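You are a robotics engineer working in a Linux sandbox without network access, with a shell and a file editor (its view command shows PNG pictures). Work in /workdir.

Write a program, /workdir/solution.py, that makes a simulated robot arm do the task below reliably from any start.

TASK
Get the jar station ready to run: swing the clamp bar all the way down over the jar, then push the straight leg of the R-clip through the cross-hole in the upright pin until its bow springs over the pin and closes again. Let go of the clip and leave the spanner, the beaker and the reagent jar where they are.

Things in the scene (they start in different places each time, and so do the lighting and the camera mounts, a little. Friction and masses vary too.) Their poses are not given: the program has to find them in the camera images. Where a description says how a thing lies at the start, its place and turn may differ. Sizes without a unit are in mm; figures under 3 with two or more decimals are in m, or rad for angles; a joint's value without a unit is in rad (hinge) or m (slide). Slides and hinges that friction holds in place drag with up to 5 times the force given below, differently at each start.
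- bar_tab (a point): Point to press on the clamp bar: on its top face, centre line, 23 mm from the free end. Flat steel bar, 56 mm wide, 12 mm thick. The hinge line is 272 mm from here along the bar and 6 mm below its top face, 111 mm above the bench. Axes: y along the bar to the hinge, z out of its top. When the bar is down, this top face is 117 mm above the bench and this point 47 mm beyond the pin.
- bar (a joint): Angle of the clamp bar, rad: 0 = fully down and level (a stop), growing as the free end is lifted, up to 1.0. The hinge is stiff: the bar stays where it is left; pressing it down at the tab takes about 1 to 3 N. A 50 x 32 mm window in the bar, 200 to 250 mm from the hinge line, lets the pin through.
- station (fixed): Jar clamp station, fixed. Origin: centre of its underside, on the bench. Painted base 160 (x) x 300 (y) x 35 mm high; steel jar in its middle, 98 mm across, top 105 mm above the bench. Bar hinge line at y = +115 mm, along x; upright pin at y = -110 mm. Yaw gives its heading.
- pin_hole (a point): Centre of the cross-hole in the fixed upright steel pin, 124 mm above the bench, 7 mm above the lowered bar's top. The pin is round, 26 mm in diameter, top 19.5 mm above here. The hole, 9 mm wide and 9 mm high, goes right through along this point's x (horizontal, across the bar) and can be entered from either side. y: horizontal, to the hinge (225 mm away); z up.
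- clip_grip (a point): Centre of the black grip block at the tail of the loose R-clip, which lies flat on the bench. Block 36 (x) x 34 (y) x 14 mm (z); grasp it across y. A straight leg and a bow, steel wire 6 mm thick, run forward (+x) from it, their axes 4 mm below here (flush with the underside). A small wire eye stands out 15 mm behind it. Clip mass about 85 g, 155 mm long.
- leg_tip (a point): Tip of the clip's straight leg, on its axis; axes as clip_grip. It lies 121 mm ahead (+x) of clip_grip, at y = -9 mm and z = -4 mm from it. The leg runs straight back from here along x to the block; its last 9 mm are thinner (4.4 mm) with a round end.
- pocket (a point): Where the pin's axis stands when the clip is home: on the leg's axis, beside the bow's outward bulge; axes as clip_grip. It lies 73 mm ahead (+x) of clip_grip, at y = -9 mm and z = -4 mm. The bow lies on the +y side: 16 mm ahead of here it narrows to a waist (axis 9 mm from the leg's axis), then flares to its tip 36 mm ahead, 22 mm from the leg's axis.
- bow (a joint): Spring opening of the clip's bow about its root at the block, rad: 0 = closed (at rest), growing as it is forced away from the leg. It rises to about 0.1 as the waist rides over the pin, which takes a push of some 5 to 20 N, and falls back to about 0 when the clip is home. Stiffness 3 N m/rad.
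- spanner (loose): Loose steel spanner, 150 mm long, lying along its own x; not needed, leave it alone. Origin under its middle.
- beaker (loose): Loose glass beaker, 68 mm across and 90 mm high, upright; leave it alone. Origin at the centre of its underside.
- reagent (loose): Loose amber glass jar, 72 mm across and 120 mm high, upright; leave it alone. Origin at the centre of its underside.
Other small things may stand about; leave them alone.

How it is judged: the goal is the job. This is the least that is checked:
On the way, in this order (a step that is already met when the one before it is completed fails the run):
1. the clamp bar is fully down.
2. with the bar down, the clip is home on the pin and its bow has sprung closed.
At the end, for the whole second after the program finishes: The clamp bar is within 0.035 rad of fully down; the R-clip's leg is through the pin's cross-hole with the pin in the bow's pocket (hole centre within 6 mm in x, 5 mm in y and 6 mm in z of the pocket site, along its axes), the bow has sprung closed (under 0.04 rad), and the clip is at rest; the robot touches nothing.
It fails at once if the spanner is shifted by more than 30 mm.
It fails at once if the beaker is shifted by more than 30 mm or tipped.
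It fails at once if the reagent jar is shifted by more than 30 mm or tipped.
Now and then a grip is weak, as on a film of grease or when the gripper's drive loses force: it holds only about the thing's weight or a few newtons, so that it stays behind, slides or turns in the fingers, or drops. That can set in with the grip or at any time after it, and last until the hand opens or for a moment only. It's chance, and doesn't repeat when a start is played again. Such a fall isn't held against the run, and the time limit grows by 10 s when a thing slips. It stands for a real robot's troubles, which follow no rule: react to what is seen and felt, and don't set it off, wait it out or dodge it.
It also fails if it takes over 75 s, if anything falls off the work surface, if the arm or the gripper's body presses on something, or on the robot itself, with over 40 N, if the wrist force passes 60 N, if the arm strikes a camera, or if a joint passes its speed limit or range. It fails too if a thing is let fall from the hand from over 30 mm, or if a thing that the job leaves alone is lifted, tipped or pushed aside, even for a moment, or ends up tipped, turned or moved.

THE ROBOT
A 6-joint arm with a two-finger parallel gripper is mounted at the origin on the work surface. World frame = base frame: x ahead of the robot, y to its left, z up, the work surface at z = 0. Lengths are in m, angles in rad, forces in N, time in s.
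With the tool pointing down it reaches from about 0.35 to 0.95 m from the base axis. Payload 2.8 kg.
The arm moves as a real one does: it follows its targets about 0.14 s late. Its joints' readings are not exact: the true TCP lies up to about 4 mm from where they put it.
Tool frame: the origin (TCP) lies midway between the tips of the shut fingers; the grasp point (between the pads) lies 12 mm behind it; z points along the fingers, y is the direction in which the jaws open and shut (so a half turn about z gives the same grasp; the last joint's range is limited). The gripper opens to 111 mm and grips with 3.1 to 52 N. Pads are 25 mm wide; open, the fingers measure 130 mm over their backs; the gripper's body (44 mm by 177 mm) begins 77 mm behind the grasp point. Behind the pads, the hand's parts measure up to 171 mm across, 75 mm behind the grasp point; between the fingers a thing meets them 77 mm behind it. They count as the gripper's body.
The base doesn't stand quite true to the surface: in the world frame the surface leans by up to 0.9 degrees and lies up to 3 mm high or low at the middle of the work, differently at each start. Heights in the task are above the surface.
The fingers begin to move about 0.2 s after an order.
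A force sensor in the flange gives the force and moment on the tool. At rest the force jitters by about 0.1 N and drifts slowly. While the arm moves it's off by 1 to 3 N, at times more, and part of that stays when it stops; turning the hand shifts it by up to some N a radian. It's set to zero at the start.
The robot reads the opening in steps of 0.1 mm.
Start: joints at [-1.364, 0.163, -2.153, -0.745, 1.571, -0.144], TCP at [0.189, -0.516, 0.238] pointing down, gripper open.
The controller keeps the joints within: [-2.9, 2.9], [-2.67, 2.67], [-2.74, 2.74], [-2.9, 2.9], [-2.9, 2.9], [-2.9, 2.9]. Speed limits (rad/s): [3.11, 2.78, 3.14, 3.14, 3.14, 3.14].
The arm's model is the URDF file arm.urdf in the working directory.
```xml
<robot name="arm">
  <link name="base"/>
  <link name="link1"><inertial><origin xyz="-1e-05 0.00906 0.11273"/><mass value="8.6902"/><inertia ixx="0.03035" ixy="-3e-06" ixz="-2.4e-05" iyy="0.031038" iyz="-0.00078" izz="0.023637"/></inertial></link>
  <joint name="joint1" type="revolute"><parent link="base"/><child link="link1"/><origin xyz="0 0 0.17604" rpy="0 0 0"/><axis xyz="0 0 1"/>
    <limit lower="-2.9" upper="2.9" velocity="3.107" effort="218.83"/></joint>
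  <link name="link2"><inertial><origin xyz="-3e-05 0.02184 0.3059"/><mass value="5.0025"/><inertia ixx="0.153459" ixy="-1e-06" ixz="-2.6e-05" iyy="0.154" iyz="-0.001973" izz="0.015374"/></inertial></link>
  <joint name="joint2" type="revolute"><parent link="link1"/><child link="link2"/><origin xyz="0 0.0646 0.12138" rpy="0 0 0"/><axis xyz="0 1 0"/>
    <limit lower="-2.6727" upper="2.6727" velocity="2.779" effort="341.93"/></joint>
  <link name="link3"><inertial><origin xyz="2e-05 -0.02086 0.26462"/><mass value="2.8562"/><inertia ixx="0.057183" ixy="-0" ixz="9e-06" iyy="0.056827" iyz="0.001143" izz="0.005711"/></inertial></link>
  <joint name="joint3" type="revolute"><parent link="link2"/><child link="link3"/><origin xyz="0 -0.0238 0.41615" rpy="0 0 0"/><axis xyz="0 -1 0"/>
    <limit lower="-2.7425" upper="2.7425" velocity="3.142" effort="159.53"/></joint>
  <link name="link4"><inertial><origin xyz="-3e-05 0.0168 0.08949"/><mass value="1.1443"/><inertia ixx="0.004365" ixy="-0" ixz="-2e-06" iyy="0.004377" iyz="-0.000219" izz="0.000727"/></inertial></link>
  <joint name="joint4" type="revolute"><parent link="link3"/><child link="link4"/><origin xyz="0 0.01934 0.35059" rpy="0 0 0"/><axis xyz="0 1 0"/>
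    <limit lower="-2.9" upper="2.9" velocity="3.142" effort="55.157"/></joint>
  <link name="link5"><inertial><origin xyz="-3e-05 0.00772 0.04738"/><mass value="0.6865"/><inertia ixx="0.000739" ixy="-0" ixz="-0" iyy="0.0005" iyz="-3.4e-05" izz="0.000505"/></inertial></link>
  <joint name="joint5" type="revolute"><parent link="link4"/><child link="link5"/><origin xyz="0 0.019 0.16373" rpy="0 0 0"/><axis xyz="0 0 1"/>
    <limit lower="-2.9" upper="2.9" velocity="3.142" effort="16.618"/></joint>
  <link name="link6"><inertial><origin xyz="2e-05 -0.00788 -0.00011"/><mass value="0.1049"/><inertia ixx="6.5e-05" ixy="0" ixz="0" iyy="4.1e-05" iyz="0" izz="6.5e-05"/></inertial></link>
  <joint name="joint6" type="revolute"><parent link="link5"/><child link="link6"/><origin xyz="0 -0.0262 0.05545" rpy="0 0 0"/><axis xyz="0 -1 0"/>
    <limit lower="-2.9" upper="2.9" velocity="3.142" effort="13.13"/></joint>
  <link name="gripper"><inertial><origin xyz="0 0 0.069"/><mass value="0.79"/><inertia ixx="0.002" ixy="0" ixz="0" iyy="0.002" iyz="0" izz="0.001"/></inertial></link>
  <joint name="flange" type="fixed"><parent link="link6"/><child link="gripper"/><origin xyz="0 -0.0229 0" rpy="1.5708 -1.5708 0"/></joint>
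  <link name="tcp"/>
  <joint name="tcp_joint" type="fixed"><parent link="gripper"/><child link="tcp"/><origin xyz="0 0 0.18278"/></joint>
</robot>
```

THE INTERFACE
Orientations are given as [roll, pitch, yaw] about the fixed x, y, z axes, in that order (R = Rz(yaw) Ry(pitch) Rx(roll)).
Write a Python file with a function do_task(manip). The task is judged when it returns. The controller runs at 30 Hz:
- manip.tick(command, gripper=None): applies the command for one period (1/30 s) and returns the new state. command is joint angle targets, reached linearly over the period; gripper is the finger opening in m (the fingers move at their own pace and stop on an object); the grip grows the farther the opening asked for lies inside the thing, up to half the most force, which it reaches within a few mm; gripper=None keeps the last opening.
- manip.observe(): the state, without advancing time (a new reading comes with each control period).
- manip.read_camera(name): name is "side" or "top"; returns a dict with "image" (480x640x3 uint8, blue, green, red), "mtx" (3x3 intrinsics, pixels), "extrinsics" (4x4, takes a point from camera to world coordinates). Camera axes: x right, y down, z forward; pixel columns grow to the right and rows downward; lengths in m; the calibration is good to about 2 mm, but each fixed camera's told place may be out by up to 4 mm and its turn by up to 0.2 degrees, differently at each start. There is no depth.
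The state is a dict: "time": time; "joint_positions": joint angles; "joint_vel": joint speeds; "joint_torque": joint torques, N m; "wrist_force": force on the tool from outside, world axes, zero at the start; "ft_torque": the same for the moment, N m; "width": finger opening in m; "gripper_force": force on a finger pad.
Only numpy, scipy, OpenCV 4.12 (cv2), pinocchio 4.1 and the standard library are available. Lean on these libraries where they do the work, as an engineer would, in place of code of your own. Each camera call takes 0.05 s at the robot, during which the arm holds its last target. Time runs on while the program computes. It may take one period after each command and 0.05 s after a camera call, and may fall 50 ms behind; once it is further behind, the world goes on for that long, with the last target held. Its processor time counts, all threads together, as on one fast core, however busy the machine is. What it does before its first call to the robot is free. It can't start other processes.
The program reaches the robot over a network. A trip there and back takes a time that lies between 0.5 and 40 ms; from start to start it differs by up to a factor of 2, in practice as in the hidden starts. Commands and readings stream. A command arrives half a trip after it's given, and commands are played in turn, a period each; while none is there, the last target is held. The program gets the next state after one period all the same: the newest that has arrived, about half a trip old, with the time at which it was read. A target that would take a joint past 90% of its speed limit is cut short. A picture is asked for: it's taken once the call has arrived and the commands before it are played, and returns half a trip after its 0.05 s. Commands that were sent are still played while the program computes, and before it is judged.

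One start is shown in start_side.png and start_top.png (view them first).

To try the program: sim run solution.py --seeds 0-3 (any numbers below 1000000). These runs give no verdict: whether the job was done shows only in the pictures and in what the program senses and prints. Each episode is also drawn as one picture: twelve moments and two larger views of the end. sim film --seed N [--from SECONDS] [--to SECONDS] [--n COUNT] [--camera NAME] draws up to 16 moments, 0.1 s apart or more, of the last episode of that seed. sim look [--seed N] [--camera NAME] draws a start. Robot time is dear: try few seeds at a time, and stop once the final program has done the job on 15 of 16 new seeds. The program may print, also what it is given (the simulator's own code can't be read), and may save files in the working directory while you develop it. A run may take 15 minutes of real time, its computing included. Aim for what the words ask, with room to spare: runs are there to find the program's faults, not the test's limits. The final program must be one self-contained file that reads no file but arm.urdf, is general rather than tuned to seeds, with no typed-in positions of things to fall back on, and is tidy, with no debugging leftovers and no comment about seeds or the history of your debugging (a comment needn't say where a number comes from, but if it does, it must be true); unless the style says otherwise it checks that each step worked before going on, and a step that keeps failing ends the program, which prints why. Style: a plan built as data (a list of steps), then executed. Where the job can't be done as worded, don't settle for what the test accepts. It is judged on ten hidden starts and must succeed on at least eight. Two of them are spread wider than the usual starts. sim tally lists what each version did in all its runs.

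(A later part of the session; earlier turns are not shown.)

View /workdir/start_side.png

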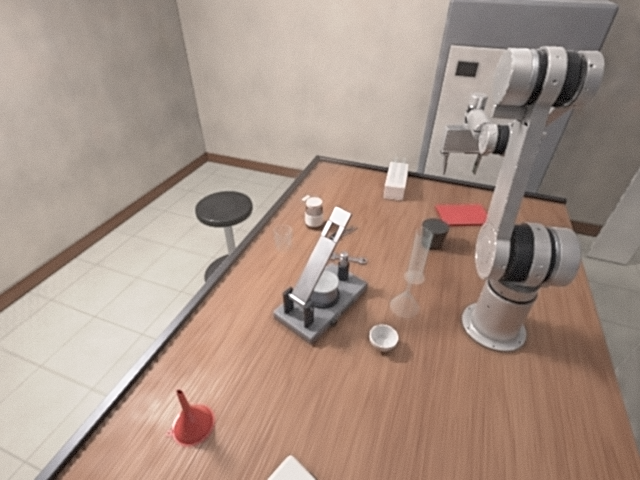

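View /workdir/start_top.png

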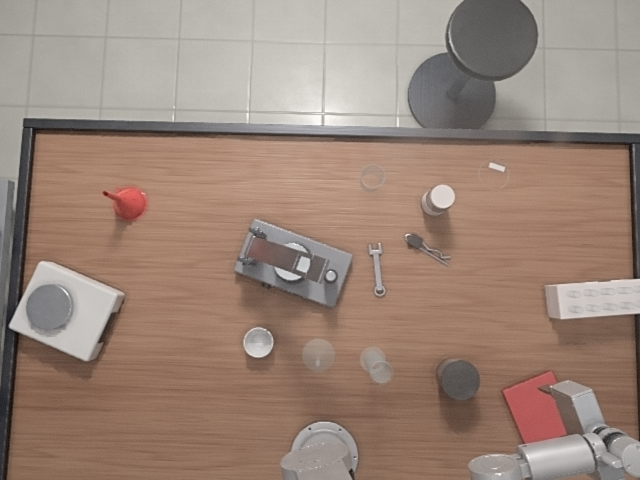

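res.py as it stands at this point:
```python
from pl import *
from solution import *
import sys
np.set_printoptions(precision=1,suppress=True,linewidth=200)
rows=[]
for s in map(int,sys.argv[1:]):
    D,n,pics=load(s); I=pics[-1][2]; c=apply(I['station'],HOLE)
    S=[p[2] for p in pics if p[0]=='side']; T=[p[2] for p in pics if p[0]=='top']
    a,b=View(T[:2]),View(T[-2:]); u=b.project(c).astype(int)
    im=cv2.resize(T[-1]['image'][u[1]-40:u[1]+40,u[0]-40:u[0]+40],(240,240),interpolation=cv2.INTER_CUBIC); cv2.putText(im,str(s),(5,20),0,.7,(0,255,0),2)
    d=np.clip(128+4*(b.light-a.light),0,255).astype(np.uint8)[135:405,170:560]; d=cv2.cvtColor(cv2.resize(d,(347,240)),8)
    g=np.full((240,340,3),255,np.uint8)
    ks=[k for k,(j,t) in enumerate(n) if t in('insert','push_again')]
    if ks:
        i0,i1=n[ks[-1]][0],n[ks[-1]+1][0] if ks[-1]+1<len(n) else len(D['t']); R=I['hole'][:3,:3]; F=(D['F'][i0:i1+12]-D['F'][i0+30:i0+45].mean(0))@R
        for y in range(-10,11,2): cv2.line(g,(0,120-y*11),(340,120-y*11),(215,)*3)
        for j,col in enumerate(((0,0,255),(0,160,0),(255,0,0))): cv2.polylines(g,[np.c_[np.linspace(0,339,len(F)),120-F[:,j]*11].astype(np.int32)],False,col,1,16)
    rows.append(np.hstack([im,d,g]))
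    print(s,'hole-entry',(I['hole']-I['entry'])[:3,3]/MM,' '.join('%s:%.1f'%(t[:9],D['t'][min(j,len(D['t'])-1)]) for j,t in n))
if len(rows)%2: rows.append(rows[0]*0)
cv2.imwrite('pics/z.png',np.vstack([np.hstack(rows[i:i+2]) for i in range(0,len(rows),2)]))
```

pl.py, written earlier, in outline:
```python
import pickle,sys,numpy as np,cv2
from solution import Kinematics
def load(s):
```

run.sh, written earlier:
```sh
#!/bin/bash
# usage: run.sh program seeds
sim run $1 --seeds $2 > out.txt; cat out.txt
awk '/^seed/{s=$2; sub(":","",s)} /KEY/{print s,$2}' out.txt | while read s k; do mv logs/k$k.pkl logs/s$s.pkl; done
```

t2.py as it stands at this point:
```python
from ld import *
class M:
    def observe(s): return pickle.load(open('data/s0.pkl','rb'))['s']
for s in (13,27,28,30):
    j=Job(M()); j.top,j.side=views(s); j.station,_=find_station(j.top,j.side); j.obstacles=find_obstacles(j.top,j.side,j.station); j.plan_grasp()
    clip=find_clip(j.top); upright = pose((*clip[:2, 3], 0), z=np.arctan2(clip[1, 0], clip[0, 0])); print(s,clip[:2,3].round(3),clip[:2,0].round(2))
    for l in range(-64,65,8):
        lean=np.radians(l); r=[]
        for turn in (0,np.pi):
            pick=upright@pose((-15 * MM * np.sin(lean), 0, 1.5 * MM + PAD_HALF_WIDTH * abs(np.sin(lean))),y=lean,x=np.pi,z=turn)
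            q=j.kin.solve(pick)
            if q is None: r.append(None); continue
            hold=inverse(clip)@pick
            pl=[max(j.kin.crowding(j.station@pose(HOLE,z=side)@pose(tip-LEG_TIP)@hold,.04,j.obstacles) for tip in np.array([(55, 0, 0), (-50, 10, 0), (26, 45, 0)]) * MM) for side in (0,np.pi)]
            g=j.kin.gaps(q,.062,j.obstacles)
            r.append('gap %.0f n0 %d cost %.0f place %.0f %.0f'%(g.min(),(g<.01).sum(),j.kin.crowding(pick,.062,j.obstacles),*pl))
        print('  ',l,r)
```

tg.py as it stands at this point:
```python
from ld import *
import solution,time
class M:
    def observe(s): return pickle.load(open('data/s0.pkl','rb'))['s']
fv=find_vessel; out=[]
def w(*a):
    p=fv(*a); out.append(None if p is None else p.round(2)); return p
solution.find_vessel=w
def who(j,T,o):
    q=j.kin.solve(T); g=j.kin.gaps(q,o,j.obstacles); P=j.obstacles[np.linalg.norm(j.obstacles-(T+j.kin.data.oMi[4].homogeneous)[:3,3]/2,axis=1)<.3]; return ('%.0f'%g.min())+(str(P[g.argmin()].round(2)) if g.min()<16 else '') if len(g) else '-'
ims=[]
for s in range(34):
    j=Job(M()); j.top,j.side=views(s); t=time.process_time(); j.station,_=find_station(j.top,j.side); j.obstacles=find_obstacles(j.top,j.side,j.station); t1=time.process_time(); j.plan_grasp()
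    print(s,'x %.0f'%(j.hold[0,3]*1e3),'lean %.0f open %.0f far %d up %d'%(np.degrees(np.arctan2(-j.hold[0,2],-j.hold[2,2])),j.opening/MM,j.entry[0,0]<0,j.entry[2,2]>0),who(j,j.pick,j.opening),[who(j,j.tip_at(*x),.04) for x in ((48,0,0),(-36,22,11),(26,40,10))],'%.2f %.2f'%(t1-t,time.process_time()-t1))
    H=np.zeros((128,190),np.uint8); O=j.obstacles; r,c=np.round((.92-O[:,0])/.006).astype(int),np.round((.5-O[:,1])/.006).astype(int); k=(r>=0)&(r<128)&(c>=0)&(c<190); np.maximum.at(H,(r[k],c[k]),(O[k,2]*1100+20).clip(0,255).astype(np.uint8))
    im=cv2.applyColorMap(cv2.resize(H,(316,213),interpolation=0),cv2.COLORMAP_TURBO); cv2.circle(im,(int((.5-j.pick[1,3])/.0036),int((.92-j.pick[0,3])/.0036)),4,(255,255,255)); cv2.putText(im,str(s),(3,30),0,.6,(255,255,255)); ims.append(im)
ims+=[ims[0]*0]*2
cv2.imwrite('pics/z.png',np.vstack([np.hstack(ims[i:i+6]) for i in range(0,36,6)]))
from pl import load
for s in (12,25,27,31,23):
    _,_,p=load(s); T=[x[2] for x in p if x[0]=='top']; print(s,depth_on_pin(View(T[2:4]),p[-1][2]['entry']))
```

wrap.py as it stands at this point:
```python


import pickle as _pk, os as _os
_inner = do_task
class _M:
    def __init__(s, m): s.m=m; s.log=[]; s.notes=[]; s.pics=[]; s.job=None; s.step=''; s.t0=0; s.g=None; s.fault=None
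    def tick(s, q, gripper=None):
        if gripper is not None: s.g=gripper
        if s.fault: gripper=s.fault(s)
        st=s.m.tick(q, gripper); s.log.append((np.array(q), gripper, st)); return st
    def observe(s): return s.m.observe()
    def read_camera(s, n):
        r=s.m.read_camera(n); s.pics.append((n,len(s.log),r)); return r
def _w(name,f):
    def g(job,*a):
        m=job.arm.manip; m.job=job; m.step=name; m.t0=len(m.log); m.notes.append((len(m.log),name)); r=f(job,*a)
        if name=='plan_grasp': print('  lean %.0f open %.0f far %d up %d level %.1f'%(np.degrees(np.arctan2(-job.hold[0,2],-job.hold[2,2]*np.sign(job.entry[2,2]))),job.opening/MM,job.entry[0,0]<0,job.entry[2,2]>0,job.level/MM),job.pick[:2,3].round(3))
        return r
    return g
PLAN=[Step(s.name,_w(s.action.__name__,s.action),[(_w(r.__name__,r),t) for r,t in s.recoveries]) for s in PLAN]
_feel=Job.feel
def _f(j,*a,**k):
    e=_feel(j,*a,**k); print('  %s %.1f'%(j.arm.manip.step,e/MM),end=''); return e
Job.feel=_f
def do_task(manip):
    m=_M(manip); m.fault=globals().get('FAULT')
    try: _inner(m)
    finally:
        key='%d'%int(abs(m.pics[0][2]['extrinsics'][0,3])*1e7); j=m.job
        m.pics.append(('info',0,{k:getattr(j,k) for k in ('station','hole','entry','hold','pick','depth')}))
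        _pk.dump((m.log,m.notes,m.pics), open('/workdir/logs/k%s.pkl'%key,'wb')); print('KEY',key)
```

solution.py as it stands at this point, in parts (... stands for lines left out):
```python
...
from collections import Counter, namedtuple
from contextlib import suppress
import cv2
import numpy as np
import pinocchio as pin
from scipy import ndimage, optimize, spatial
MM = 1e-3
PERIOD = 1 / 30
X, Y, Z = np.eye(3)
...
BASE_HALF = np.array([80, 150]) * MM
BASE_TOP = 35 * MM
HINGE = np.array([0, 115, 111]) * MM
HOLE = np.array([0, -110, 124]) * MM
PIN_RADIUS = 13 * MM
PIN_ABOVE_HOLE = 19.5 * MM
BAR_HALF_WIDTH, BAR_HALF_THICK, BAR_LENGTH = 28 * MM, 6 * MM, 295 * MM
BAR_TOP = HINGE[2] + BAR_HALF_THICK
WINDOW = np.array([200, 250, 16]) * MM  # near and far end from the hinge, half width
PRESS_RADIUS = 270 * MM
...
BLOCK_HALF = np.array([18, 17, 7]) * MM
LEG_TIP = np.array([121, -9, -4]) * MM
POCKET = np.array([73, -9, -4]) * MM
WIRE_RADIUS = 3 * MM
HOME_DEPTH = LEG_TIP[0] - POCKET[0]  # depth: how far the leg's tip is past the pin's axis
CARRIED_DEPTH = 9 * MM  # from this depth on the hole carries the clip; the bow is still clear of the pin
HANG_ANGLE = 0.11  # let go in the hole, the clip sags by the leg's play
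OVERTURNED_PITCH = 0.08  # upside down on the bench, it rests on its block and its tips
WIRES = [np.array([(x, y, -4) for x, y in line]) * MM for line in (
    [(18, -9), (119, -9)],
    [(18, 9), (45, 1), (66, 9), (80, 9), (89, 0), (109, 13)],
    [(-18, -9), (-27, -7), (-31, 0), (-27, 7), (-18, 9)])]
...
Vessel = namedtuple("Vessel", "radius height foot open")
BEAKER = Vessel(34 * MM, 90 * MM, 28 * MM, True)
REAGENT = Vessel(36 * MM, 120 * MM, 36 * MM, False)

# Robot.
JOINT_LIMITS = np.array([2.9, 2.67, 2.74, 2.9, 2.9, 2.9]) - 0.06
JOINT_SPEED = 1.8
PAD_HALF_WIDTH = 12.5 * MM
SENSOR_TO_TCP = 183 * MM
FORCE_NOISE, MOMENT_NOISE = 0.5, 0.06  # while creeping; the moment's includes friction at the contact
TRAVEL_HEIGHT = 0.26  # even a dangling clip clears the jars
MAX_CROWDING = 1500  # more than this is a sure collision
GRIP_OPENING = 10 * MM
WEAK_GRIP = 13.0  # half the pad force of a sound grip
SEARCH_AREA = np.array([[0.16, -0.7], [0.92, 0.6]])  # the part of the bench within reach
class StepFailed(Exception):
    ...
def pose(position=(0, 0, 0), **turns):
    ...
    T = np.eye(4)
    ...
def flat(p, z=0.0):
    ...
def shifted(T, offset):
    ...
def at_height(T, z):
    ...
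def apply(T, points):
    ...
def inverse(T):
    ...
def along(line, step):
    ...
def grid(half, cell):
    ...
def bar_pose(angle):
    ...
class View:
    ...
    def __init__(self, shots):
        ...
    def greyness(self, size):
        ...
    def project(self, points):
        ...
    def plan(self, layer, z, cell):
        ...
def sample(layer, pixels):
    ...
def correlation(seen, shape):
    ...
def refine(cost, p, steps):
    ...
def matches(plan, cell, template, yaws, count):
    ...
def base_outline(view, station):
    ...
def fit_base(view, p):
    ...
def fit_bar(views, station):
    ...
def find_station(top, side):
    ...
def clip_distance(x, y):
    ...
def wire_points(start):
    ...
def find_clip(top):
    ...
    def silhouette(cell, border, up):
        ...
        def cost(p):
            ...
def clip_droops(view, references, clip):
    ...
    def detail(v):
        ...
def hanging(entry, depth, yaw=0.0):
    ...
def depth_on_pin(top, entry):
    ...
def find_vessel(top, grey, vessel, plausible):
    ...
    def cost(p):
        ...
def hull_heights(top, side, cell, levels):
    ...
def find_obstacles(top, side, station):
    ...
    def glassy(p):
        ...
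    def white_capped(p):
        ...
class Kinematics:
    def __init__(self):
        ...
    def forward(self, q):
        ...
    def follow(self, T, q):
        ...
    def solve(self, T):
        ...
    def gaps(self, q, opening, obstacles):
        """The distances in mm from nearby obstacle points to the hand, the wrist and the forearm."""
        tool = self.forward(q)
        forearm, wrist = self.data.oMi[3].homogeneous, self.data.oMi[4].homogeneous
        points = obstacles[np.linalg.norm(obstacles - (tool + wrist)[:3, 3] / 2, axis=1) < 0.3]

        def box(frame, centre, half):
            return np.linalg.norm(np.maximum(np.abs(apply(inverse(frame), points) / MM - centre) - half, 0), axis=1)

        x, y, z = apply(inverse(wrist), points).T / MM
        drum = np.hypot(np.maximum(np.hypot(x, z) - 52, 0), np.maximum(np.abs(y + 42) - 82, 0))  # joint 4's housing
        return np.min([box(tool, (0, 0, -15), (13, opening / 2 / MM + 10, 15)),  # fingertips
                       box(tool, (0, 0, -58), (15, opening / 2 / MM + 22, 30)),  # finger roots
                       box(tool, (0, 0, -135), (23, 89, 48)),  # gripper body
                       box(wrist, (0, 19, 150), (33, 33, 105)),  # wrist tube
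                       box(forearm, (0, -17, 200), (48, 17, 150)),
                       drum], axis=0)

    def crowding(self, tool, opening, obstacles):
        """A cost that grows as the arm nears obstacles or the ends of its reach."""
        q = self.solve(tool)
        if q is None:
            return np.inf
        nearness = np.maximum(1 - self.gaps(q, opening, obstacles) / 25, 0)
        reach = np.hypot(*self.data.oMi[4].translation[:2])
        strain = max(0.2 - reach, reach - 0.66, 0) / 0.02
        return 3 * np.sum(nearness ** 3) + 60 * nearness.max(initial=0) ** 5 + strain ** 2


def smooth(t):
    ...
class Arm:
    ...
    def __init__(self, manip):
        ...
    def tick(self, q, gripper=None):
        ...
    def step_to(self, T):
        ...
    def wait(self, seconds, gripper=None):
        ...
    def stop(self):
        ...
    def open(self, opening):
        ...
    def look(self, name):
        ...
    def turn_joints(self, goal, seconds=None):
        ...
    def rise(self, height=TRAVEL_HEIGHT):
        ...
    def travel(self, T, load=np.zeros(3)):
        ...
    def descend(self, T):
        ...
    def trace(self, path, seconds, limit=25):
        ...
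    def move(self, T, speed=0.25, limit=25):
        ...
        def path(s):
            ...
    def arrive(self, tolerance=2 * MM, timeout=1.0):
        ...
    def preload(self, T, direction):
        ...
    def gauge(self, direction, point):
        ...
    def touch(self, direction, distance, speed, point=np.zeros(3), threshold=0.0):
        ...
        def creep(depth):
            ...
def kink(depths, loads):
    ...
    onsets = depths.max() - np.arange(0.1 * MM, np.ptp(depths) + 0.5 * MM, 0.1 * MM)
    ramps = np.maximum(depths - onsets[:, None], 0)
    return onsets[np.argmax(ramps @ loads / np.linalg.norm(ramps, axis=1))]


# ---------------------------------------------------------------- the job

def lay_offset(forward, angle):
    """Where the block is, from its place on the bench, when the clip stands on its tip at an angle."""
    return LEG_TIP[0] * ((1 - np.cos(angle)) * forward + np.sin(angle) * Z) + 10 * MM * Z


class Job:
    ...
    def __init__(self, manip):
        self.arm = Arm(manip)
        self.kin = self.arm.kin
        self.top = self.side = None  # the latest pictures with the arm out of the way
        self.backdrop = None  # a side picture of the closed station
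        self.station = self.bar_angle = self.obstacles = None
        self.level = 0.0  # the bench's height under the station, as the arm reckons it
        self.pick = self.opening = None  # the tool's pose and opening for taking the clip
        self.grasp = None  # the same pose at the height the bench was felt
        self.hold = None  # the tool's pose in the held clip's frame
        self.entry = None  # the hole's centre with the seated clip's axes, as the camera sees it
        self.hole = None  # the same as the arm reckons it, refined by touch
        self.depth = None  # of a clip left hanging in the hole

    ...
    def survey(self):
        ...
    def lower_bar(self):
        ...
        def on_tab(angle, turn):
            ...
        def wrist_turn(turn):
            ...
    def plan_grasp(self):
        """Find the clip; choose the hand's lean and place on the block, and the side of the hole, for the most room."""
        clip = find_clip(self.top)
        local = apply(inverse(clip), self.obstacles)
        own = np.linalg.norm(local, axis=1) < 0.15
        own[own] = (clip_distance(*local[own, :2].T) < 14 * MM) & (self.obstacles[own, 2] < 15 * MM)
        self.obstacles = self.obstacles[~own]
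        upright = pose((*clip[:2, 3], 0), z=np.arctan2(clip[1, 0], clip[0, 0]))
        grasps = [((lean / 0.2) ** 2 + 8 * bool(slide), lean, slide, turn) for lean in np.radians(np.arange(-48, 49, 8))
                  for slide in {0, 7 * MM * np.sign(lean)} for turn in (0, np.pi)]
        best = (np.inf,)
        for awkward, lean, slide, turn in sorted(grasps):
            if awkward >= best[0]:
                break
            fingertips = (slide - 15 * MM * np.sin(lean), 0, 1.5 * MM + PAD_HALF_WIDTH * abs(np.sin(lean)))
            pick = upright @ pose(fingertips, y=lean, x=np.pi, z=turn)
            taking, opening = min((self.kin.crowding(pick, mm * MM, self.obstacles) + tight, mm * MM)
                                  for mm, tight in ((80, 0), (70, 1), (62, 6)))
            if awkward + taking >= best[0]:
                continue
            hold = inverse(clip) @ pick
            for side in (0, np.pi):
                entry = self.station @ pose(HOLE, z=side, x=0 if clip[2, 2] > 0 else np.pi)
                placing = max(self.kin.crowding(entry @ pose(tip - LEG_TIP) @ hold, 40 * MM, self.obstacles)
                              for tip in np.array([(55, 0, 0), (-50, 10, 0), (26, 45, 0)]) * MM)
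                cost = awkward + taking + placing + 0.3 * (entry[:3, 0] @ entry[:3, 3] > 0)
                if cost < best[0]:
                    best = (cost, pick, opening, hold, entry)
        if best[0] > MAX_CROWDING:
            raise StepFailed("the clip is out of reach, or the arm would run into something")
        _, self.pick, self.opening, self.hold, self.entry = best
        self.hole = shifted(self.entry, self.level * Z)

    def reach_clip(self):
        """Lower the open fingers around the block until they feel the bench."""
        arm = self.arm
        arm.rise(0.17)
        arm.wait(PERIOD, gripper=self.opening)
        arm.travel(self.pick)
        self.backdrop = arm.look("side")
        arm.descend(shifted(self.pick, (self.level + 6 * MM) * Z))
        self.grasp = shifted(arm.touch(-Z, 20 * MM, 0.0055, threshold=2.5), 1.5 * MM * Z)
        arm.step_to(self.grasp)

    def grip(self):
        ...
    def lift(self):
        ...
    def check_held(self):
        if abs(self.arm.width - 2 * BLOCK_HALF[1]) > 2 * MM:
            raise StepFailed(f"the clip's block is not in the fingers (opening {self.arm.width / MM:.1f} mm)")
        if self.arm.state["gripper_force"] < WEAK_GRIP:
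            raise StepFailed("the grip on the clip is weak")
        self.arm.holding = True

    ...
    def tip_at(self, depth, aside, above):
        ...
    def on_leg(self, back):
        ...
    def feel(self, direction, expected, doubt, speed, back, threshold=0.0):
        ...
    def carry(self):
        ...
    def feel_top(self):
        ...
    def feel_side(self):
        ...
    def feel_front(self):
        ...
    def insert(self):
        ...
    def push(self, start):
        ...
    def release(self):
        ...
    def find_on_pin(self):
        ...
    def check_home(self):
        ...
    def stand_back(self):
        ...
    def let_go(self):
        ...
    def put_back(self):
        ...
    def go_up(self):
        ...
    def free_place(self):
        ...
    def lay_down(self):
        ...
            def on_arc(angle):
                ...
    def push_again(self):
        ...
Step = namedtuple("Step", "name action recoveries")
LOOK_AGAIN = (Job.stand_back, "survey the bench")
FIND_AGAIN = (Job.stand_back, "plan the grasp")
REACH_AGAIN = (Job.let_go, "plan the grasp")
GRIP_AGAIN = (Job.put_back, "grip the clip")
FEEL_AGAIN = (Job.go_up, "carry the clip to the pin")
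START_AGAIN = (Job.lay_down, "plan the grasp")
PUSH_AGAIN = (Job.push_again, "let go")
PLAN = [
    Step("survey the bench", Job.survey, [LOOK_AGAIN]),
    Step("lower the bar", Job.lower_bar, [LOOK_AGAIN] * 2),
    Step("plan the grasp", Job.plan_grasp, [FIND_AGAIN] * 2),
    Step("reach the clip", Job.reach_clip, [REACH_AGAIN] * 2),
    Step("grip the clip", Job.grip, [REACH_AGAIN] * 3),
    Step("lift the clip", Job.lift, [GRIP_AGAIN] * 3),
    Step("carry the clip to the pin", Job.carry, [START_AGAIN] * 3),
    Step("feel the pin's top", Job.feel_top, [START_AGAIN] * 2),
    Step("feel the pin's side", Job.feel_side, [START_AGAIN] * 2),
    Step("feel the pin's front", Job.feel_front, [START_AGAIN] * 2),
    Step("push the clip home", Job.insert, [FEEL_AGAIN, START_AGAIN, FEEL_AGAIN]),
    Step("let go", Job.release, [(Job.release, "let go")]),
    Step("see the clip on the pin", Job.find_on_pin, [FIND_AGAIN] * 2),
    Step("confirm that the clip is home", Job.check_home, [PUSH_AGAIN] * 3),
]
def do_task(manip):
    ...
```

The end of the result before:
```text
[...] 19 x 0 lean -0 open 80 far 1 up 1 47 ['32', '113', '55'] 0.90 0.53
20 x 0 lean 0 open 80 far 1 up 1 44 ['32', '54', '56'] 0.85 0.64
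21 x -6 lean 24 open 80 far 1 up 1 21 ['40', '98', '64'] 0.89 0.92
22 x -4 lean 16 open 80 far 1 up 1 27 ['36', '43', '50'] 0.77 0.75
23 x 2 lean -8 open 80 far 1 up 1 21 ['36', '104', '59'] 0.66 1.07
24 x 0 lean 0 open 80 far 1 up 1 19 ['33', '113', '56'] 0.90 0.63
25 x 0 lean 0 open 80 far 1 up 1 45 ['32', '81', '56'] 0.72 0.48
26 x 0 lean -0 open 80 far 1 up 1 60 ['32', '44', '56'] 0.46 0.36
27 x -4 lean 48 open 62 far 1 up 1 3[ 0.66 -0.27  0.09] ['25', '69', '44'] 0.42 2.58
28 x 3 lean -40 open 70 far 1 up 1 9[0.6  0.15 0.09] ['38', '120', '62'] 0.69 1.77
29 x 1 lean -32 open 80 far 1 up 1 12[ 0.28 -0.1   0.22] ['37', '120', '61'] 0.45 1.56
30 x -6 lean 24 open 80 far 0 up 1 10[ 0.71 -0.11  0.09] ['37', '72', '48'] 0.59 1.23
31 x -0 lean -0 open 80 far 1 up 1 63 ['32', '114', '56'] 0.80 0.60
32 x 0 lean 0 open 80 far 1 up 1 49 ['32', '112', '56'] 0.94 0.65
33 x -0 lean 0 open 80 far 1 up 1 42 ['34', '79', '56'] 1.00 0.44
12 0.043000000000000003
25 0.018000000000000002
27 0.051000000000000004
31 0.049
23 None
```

```bash
cd /workdir && cat solution.py wrap.py > dev.py; ./run.sh dev.py 13,27 | grep -v -e KEY -e drawn -e printed; sim tally | tail -3; python3 res.py 13 27
```

View /workdir/pics/z.png

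```text
seed 13: ran (40.03 s, 0.56 s of it while the program computed)
  peaks (forces smoothed over 0.04 s; joint_speed as a share of its limit): {'wrist_N': 24.39, 'joint_speed': 0.66}
      lean 40 open 80 far 1 up 1 level -0.4 [ 0.656 -0.122]
      feel_top 1.9  feel_side -7.5  feel_front -2.6Done: the bar is down and the clip is home (seen 1 mm from it).
seed 27: stopped at 12.61 s: the arm or the gripper's body pressed on something with over 40 N (arm forearm on bench_c0) (12.61 s, 0.85 s of it while the program computed)
  peaks (forces smoothed over 0.04 s; joint_speed as a share of its limit): {'wrist_N': 20.52, 'joint_speed': 0.55}
      lean 48 open 62 far 1 up 1 level 3.1 [ 0.697 -0.183]
2 run
version 13, dev.py: 8 runs, on seeds 26-33; peak wrist force 28 N, highest fall 3 mm, largest shift of a thing to be left alone 2 mm
version 14, dev.py: 2 runs, on seeds 13,27; peak wrist force 24 N, highest fall 4 mm, largest shift of a thing to be left alone 0 mm
The program as it stands hasn't run.
13 hole-entry [ 1.7 -7.7 -2.2] survey:0.5 lower_bar:0.5 plan_gras:8.2 reach_cli:8.2 grip:15.4 lift:16.1 carry:16.6 feel_top:20.1 feel_side:23.3 feel_fron:26.1 insert:29.1 release:35.0 find_on_p:35.6 check_hom:38.3
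27 hole-entry [0.  0.  3.1] survey:0.5 lower_bar:0.5 plan_gras:8.8 reach_cli:8.8
```

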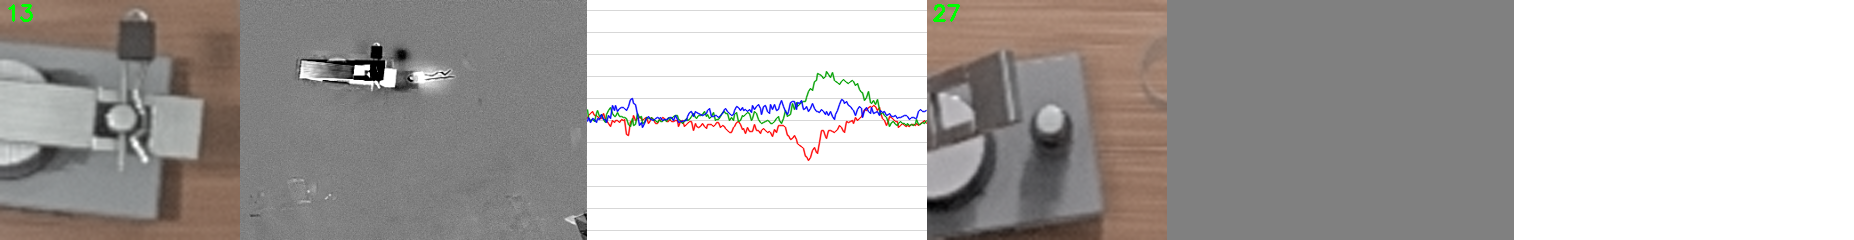

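```bash
cd /workdir && python3 - <<'E'
s=open('solution.py').read()
old=s[s.index("        nearness = np.maximum(1 - self.gaps"):s.index("        return 3 * np.sum(nearness")]
new='''        nearness = np.maximum(1 - self.gaps(q, opening, obstacles) / 25, 0)
        housing = self.data.oMi[4].translation
        if housing[2] < HOUSING_RADIUS + 25 * MM:  # a hand leaning towards the base brings it down on the bench
            return np.inf
        reach = np.hypot(*housing[:2])
        strain = max(0.2 - reach, reach - 0.66, 0) / 0.02
'''
s=s.replace(old,new)
s=s.replace("drum = np.hypot(np.maximum(np.hypot(x, z) - 52, 0), np.maximum(np.abs(y + 42) - 82, 0))  # joint 4's housing",
"housing = np.hypot(np.maximum(np.hypot(x, z) - HOUSING_RADIUS / MM, 0), np.maximum(np.abs(y + 42) - 82, 0))")
s=s.replace("                       drum], axis=0)","                       housing], axis=0)")
s=s.replace("SENSOR_TO_TCP =","HOUSING_RADIUS = 52 * MM  # of joint 4\nSENSOR_TO_TCP =",1)
open('solution.py','w').write(s)
E
awk 'length>120' solution.py; python3 tg.py | cut -c1-110 | awk '$5!="0" && $5!="-0"'; sed -i 's/for s in (13,27,28,30)/for s in (27,)/; s/(-15 \* MM \* np.sin(lean)/(.007*np.sign(l)-15 * MM * np.sin(lean)/' t2.py; python3 t2.py
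```

```text
1 x 2 lean -8 open 80 far 1 up 1 20 ['32', '87', '54'] 1.08 0.97
5 x 2 lean -8 open 80 far 1 up 1 20 ['31', '80', '55'] 1.10 0.41
6 x -4 lean 16 open 80 far 0 up 1 23 ['40', '72', '45'] 1.14 0.94
8 x -4 lean 16 open 80 far 0 up 1 14[ 0.55 -0.02  0.12] ['36', '105', '46'] 0.93 1.29
10 x -10 lean 40 open 80 far 0 up 1 10[ 0.28 -0.14  0.22] ['33', '87', '44'] 0.56 1.50
12 x 4 lean -16 open 80 far 0 up 1 9[ 0.27 -0.15  0.22] ['29', '28', '32'] 0.74 1.00
13 x -3 lean 40 open 80 far 1 up 1 4[ 0.75 -0.15  0.09] ['28', '52', '52'] 0.48 2.68
14 x -6 lean 24 open 80 far 1 up 1 17 ['37', '112', '61'] 1.09 1.26
15 x 2 lean -8 open 80 far 1 up 1 15[ 0.27 -0.14  0.22] ['31', '105', '55'] 1.16 1.07
17 x 4 lean -16 open 80 far 1 up 1 49 ['30', '115', '55'] 0.80 0.77
21 x -6 lean 24 open 80 far 1 up 1 21 ['40', '98', '64'] 0.91 1.18
22 x -4 lean 16 open 80 far 1 up 1 27 ['36', '43', '50'] 0.88 1.10
23 x 2 lean -8 open 80 far 1 up 1 21 ['36', '104', '59'] 1.02 0.87
27 x 8 lean -32 open 62 far 1 up 1 0[ 0.73 -0.09  0.08] ['31', '97', '55'] 0.89 2.68
28 x 3 lean -40 open 70 far 1 up 1 9[0.6  0.15 0.09] ['38', '120', '62'] 0.96 2.85
29 x 1 lean -32 open 80 far 1 up 1 12[ 0.28 -0.1   0.22] ['37', '120', '61'] 1.04 2.94
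30 x -6 lean 24 open 80 far 0 up 1 10[ 0.71 -0.11  0.09] ['37', '72', '48'] 0.91 2.34
12 0.043000000000000003
25 0.018000000000000002
27 [ 0.693 -0.184] [-0.99 -0.11]
   -64 [None, None]
   -56 [None, None]
   -48 [None, 'gap 0 n0 2 cost 122 place inf inf']
   -40 ['gap 0 n0 5 cost 138 place inf inf', 'gap 0 n0 5 cost 138 place inf inf']
   -32 ['gap 0 n0 7 cost 170 place inf inf', 'gap 0 n0 7 cost 170 place inf inf']
   -24 ['gap 0 n0 12 cost 246 place inf inf', 'gap 0 n0 12 cost 246 place inf 7']
   -16 ['gap 0 n0 31 cost 359 place 1 inf', 'gap 0 n0 31 cost 359 place inf 0']
   -8 ['gap 0 n0 61 cost 490 place 0 inf', 'gap 0 n0 61 cost 490 place inf 0']
   0 ['gap 0 n0 121 cost 704 place 0 inf', 'gap 0 n0 121 cost 704 place inf 0']
   8 ['gap 0 n0 110 cost 685 place 0 inf', 'gap 0 n0 110 cost 685 place inf 0']
   16 ['gap 0 n0 87 cost 552 place 0 inf', 'gap 0 n0 87 cost 552 place inf 0']
   24 ['gap 0 n0 53 cost 414 place 0 inf', 'gap 0 n0 53 cost 414 place inf 0']
   32 ['gap 0 n0 23 cost 279 place 0 inf', 'gap 0 n0 23 cost 279 place inf 0']
   40 ['gap 0 n0 7 cost inf place 0 inf', 'gap 0 n0 7 cost inf place inf 0']
   48 ['gap 3 n0 0 cost inf place 0 inf', 'gap 3 n0 0 cost inf place inf 0']
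   56 ['gap 0 n0 3 cost inf place 3 inf', 'gap 0 n0 3 cost inf place inf 2']
   64 ['gap 0 n0 40 cost inf place 26 inf', 'gap 0 n0 40 cost inf place inf inf']
numpy/_core/fromnumeric.py:3860: RuntimeWarning: Mean of empty slice.
  return _methods._mean(a, axis=axis, dtype=dtype,
numpy/_core/_methods.py:144: RuntimeWarning: invalid value encountered in divide
  ret = ret.dtype.type(ret / rcount)
Traceback (most recent call last):
  File "/workdir/tg.py", line 21, in <module>
    _,_,p=load(s); T=[x[2] for x in p if x[0]=='top']; print(s,depth_on_pin(View(T[2:4]),p[-1][2]['entry']))
                                                                            ~~~~^^^^^^^^
  File "/workdir/solution.py", line 125, in __init__
    self.eye = np.array(shots[0]["extrinsics"])[:3, 3]
                        ~~~~~^^^
IndexError: list index out of range
```

```bash
cd /workdir && sed -i '/^from pl import load/,$d' tg.py && python3 - <<'E'
s=open('solution.py').read()
old=s[s.index("        grasps = [((lean / 0.2)"):s.index("            taking, opening = min(")]
new='''        best = (np.inf,)
        for awkward, grasp in sorted(grasps(clip[2, 2] > 0), key=lambda option: option[0]):
            if awkward >= best[0]:
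                break
            pick = upright @ grasp
'''
s=s.replace(old,new)
s=s.replace('''def lay_offset(forward, angle):''','''def grasps(right_way_up):
    """Each way to take the block: its awkwardness, and the tool's pose from the bench under the block's centre."""
    for turn in (0, np.pi):
        for lean in np.radians(np.arange(-48, 49, 8)):
            for slide in {0, 7 * MM * np.sign(lean)}:
                fingertips = (slide - 15 * MM * np.sin(lean), 0, 1.5 * MM + PAD_HALF_WIDTH * abs(np.sin(lean)))
                yield (lean / 0.2) ** 2 + 8 * bool(slide), pose(fingertips, y=lean, x=np.pi, z=turn)
        if right_way_up:  # end to end, above the wires: for a gap too narrow for the hand's breadth
            yield 45, pose((2 * WIRE_RADIUS + 1.5 * MM) * Z, x=np.pi, z=turn + np.pi / 2)


def lay_offset(forward, angle):''')
s=s.replace('''"""Find the clip; choose the hand's lean and place on the block, and the side of the hole, for the most room."""''','''"""Find the clip; choose the grasp and the side of the hole that leave the most room."""''')
s=s.replace("if abs(self.arm.width - 2 * BLOCK_HALF[1]) > 2 * MM:","if abs(self.arm.width - 2 * np.abs(self.hold[:3, 1]) @ BLOCK_HALF) > 2 * MM:")
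s=s.replace("until they feel the bench.","until they feel what is below.")
s=s.replace("# the same pose at the height the bench was felt","# the same pose with its height found by touch")
open('solution.py','w').write(s)
E
awk 'length>120' solution.py; sed -i "s/'x %.0f'%(j.hold\[0,3\]\*1e3),/'x %.0f'%(j.hold[0,3]*1e3),'END' if abs(j.hold[0,1])>.5 else '',/" tg.py; python3 tg.py | cut -c1-110 | grep -v '^[0-9]* x -\?0  lean'
sed -i "s/print('  lean %.0f/print('END' if abs(job.hold[0,1])>.5 else '','  lean %.0f/" wrap.py
```

```text
1 x 2  lean -8 open 80 far 1 up 1 20 ['32', '87', '54'] 0.52 0.50
5 x 2  lean -8 open 80 far 1 up 1 20 ['31', '80', '55'] 0.46 0.42
6 x -4  lean 16 open 80 far 0 up 1 23 ['40', '72', '45'] 0.48 0.49
8 x -4  lean 16 open 80 far 0 up 1 14[ 0.55 -0.02  0.12] ['36', '105', '46'] 0.47 0.68
10 x -10  lean 40 open 80 far 0 up 1 10[ 0.28 -0.14  0.22] ['33', '87', '44'] 0.51 1.51
12 x 4  lean -16 open 80 far 0 up 1 9[ 0.27 -0.15  0.22] ['29', '28', '32'] 0.52 1.38
13 x -3  lean 40 open 80 far 1 up 1 4[ 0.75 -0.15  0.09] ['28', '52', '52'] 0.98 1.69
14 x -6  lean 24 open 80 far 1 up 1 17 ['37', '112', '61'] 0.52 0.72
15 x 2  lean -8 open 80 far 1 up 1 15[ 0.27 -0.14  0.22] ['31', '105', '55'] 0.54 0.54
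16 x 0 END lean 0 open 80 far 1 up 1 19 ['18', '99', '42'] 0.54 1.12
17 x 4  lean -16 open 80 far 1 up 1 49 ['30', '115', '55'] 0.45 0.41
21 x -6  lean 24 open 80 far 1 up 1 21 ['40', '98', '64'] 0.51 0.70
22 x -4  lean 16 open 80 far 1 up 1 27 ['36', '43', '50'] 0.49 0.66
23 x 2  lean -8 open 80 far 1 up 1 21 ['36', '104', '59'] 1.00 0.77
27 x 0 END lean 0 open 80 far 1 up 1 41 ['19', '94', '41'] 0.48 1.73
28 x 3  lean -40 open 70 far 1 up 1 9[0.6  0.15 0.09] ['38', '120', '62'] 0.48 1.84
29 x 1  lean -32 open 80 far 1 up 1 12[ 0.28 -0.1   0.22] ['37', '120', '61'] 0.46 1.88
30 x -6  lean 24 open 80 far 0 up 1 10[ 0.71 -0.11  0.09] ['37', '72', '48'] 0.52 1.41
```

```bash
cd /workdir && cat solution.py wrap.py > dev.py; ./run.sh dev.py 16,27 | grep -v -e KEY -e drawn -e printed; sim tally | tail -2; python3 res.py 16 27
```

View /workdir/pics/z.png

```text
seed 16: ran (40.59 s, 0.68 s of it while the program computed)
  peaks (forces smoothed over 0.04 s; joint_speed as a share of its limit): {'wrist_N': 25.53, 'joint_speed': 0.66}
    END   lean 0 open 80 far 1 up 1 level 2.1 [ 0.462 -0.291]
      feel_top -2.1  feel_side 6.1  feel_front -1.6Done: the bar is down and the clip is home (seen 1 mm from it).
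seed 27: ran (40.73 s, 0.6 s of it while the program computed)
  peaks (forces smoothed over 0.04 s; joint_speed as a share of its limit): {'wrist_N': 23.13, 'joint_speed': 0.64}
    END   lean 0 open 80 far 1 up 1 level 3.1 [ 0.693 -0.184]
      feel_top -0.4  feel_side -3.0  feel_front 6.5Done: the bar is down and the clip is home (seen 3 mm from it).
2 run
version 15, dev.py: 2 runs, on seeds 16,27; peak wrist force 26 N, highest fall 2 mm, largest shift of a thing to be left alone 0 mm
The program as it stands hasn't run.
16 hole-entry [0.4 6.3 4.2] survey:0.7 lower_bar:0.7 plan_gras:8.8 reach_cli:8.8 grip:15.0 lift:15.7 carry:16.2 feel_top:19.5 feel_side:22.1 feel_fron:25.9 insert:29.0 release:35.3 find_on_p:35.9 check_hom:38.9
27 hole-entry [-5.9 -4.1  3.4] survey:0.6 lower_bar:0.6 plan_gras:8.6 reach_cli:8.6 grip:15.8 lift:16.5 carry:16.9 feel_top:18.9 feel_side:22.9 feel_fron:26.1 insert:29.7 release:35.7 find_on_p:36.3 check_hom:39.1
```

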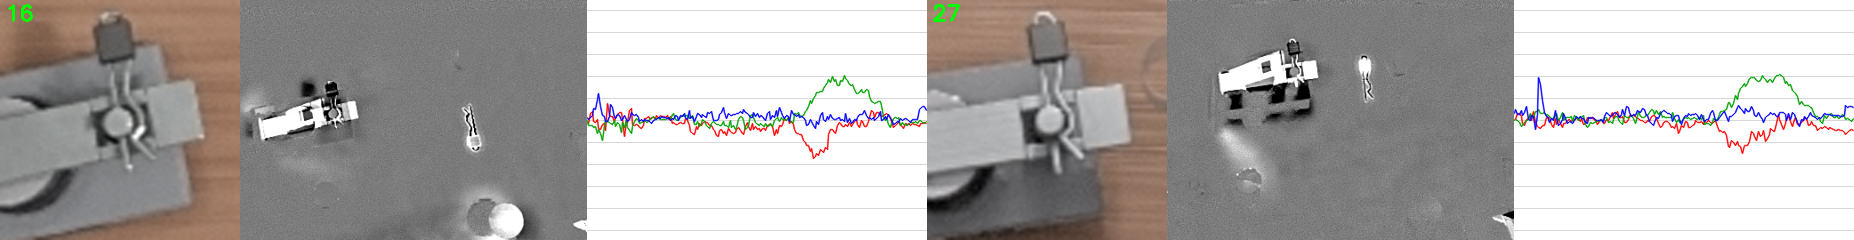

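```bash
cd /workdir && python3 - <<'E'
import pickle,cv2,numpy as np
p=pickle.load(open('logs/s16.pkl','rb'))[2]; T=[x[2]['image'] for x in p if x[0]=='top']; S=[x[2]['image'] for x in p if x[0]=='side']
cv2.imwrite('pics/y.png',np.vstack([np.hstack([T[0],T[-1]]),np.hstack([S[0],S[-1]])]))
E
cat out.txt | head
```

View /workdir/pics/y.png

```text
seed 16: ran (40.59 s, 0.68 s of it while the program computed)
  peaks (forces smoothed over 0.04 s; joint_speed as a share of its limit): {'wrist_N': 25.53, 'joint_speed': 0.66}
  printed:
    END   lean 0 open 80 far 1 up 1 level 2.1 [ 0.462 -0.291]
      feel_top -2.1  feel_side 6.1  feel_front -1.6Done: the bar is down and the clip is home (seen 1 mm from it).
    KEY 4553589
seed 27: ran (40.73 s, 0.6 s of it while the program computed)
  peaks (forces smoothed over 0.04 s; joint_speed as a share of its limit): {'wrist_N': 23.13, 'joint_speed': 0.64}
  printed:
    END   lean 0 open 80 far 1 up 1 level 3.1 [ 0.693 -0.184]
```

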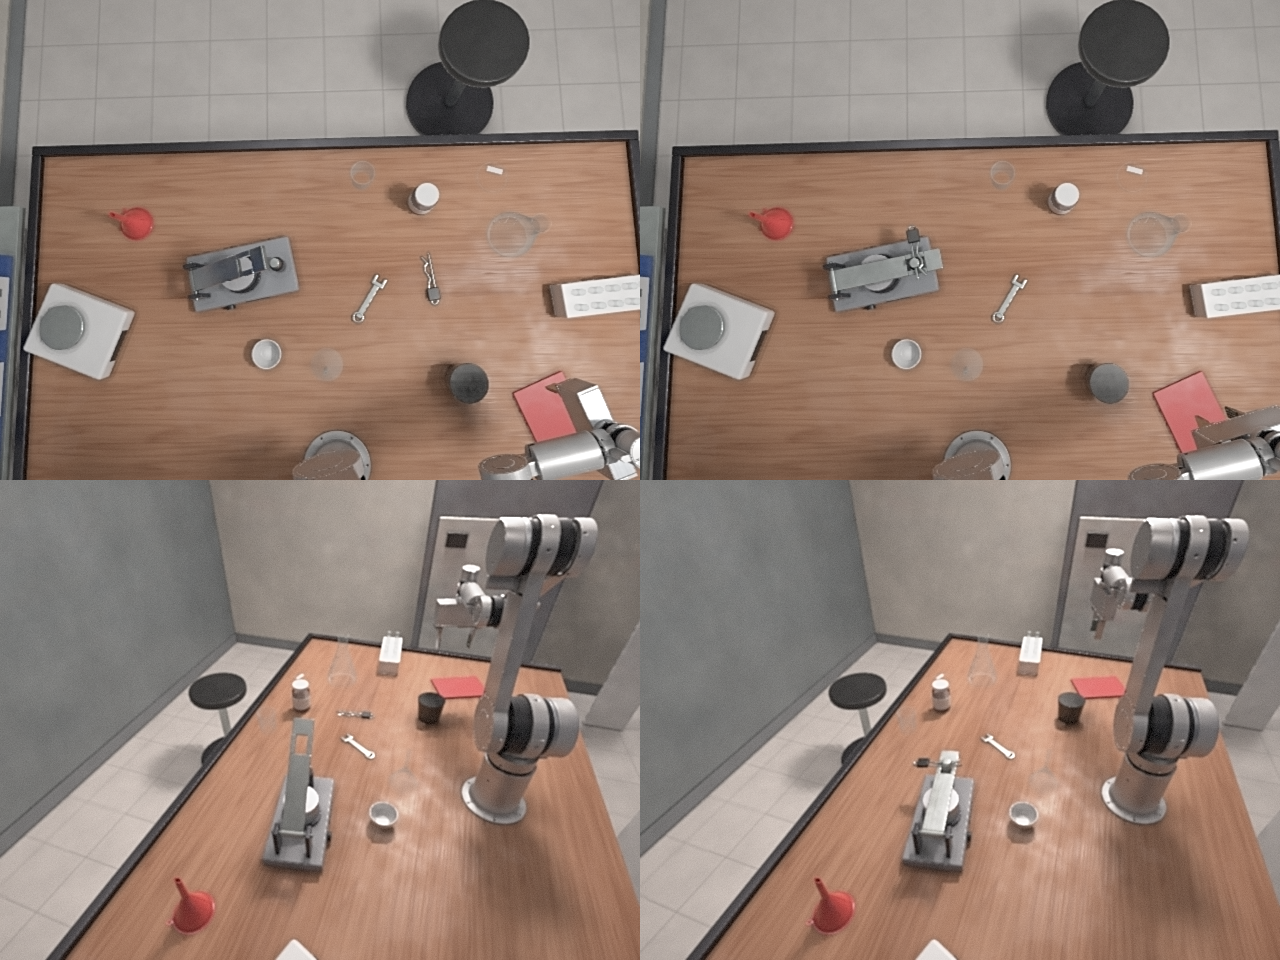

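```bash
cd /workdir && python3 -m pyflakes solution.py 2>&1 | head -5; grep -n -i -e seed -e debug solution.py; sim run solution.py --seeds 100-105; sim tally | tail -2
```

```text
seed 100: ran (41.33 s, 0.48 s of it while the program computed)
  peaks (forces smoothed over 0.04 s; joint_speed as a share of its limit): {'wrist_N': 23.86, 'joint_speed': 0.65}
  printed:
    Done: the bar is down and the clip is home (seen 0 mm from it).
seed 101: ran (39.38 s, 0.7 s of it while the program computed)
  peaks (forces smoothed over 0.04 s; joint_speed as a share of its limit): {'wrist_N': 24.32, 'joint_speed': 0.42}
  printed:
    Done: the bar is down and the clip is home (seen 2 mm from it).
seed 102: ran (40.86 s, 0.77 s of it while the program computed)
  peaks (forces smoothed over 0.04 s; joint_speed as a share of its limit): {'wrist_N': 30.36, 'joint_speed': 0.74}
  printed:
    Done: the bar is down and the clip is home (seen 1 mm from it).
seed 103: ran (74.61 s, 0.82 s of it while the program computed)
  peaks (forces smoothed over 0.04 s; joint_speed as a share of its limit): {'wrist_N': 28.06, 'joint_speed': 0.42}
  printed:
    24.4 s: could not feel the pin's top: nothing was felt where expected
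    39.2 s: could not lift the clip: the grip on the clip has gone weak
    41.5 s: could not grip the clip: the clip's block is not in the fingers (opening 10.1 mm)
    Done: the bar is down and the clip is home (seen 2 mm from it).
seed 104: ran (39.48 s, 0.57 s of it while the program computed)
  peaks (forces smoothed over 0.04 s; joint_speed as a share of its limit): {'wrist_N': 24.3, 'joint_speed': 0.63}
  printed:
    Done: the bar is down and the clip is home (seen 1 mm from it).
seed 105: ran (41.06 s, 0.59 s of it while the program computed)
  peaks (forces smoothed over 0.04 s; joint_speed as a share of its limit): {'wrist_N': 28.26, 'joint_speed': 0.65}
  printed:
    Done: the bar is down and the clip is home (seen 0 mm from it).
seed 100 drawn, picture: /workdir/pics/film_63_100.png
seed 101 drawn, picture: /workdir/pics/film_63_101.png
seed 102 drawn, picture: /workdir/pics/film_63_102.png
seed 103 drawn, picture: /workdir/pics/film_63_103.png
seed 104 drawn, picture: /workdir/pics/film_63_104.png
seed 105 drawn, picture: /workdir/pics/film_63_105.png
6 run
version 15, dev.py: 2 runs, on seeds 16,27; peak wrist force 26 N, highest fall 2 mm, largest shift of a thing to be left alone 0 mm
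version 16, solution.py as it stands: 6 runs, on seeds 100-105; peak wrist force 30 N, highest fall 2 mm, largest shift of a thing to be left alone 0 mm
```

View /workdir/pics/film_63_103.png

```bash
cd /workdir && sim film --seed 103 --from 15 --to 25 --n 12 --camera side
```

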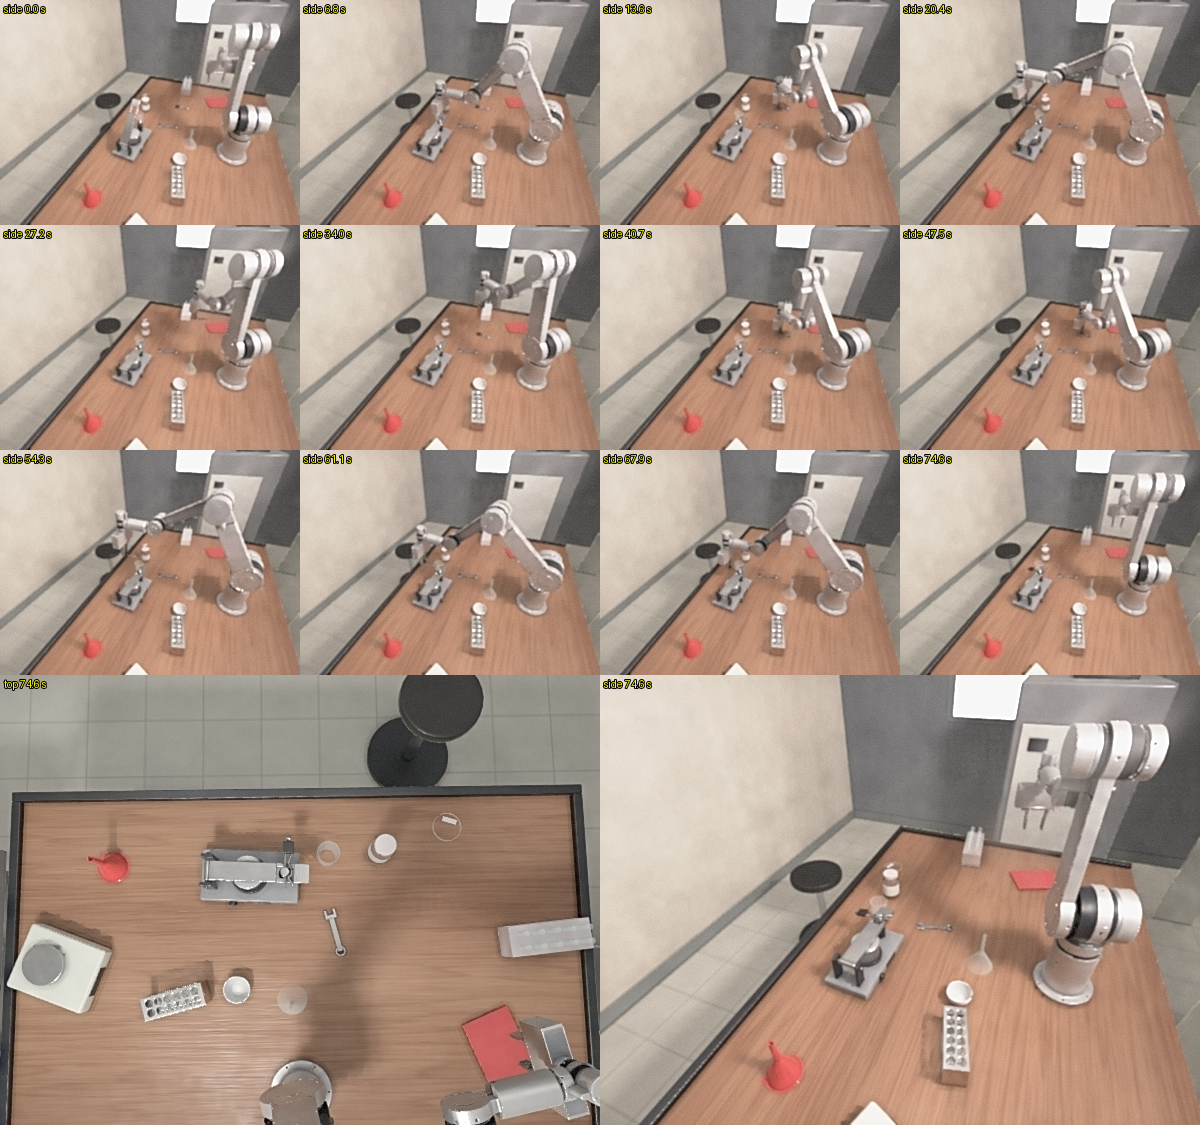

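```text
picture: /workdir/pics/part_2_103.png
```

View /workdir/pics/part_2_103.png

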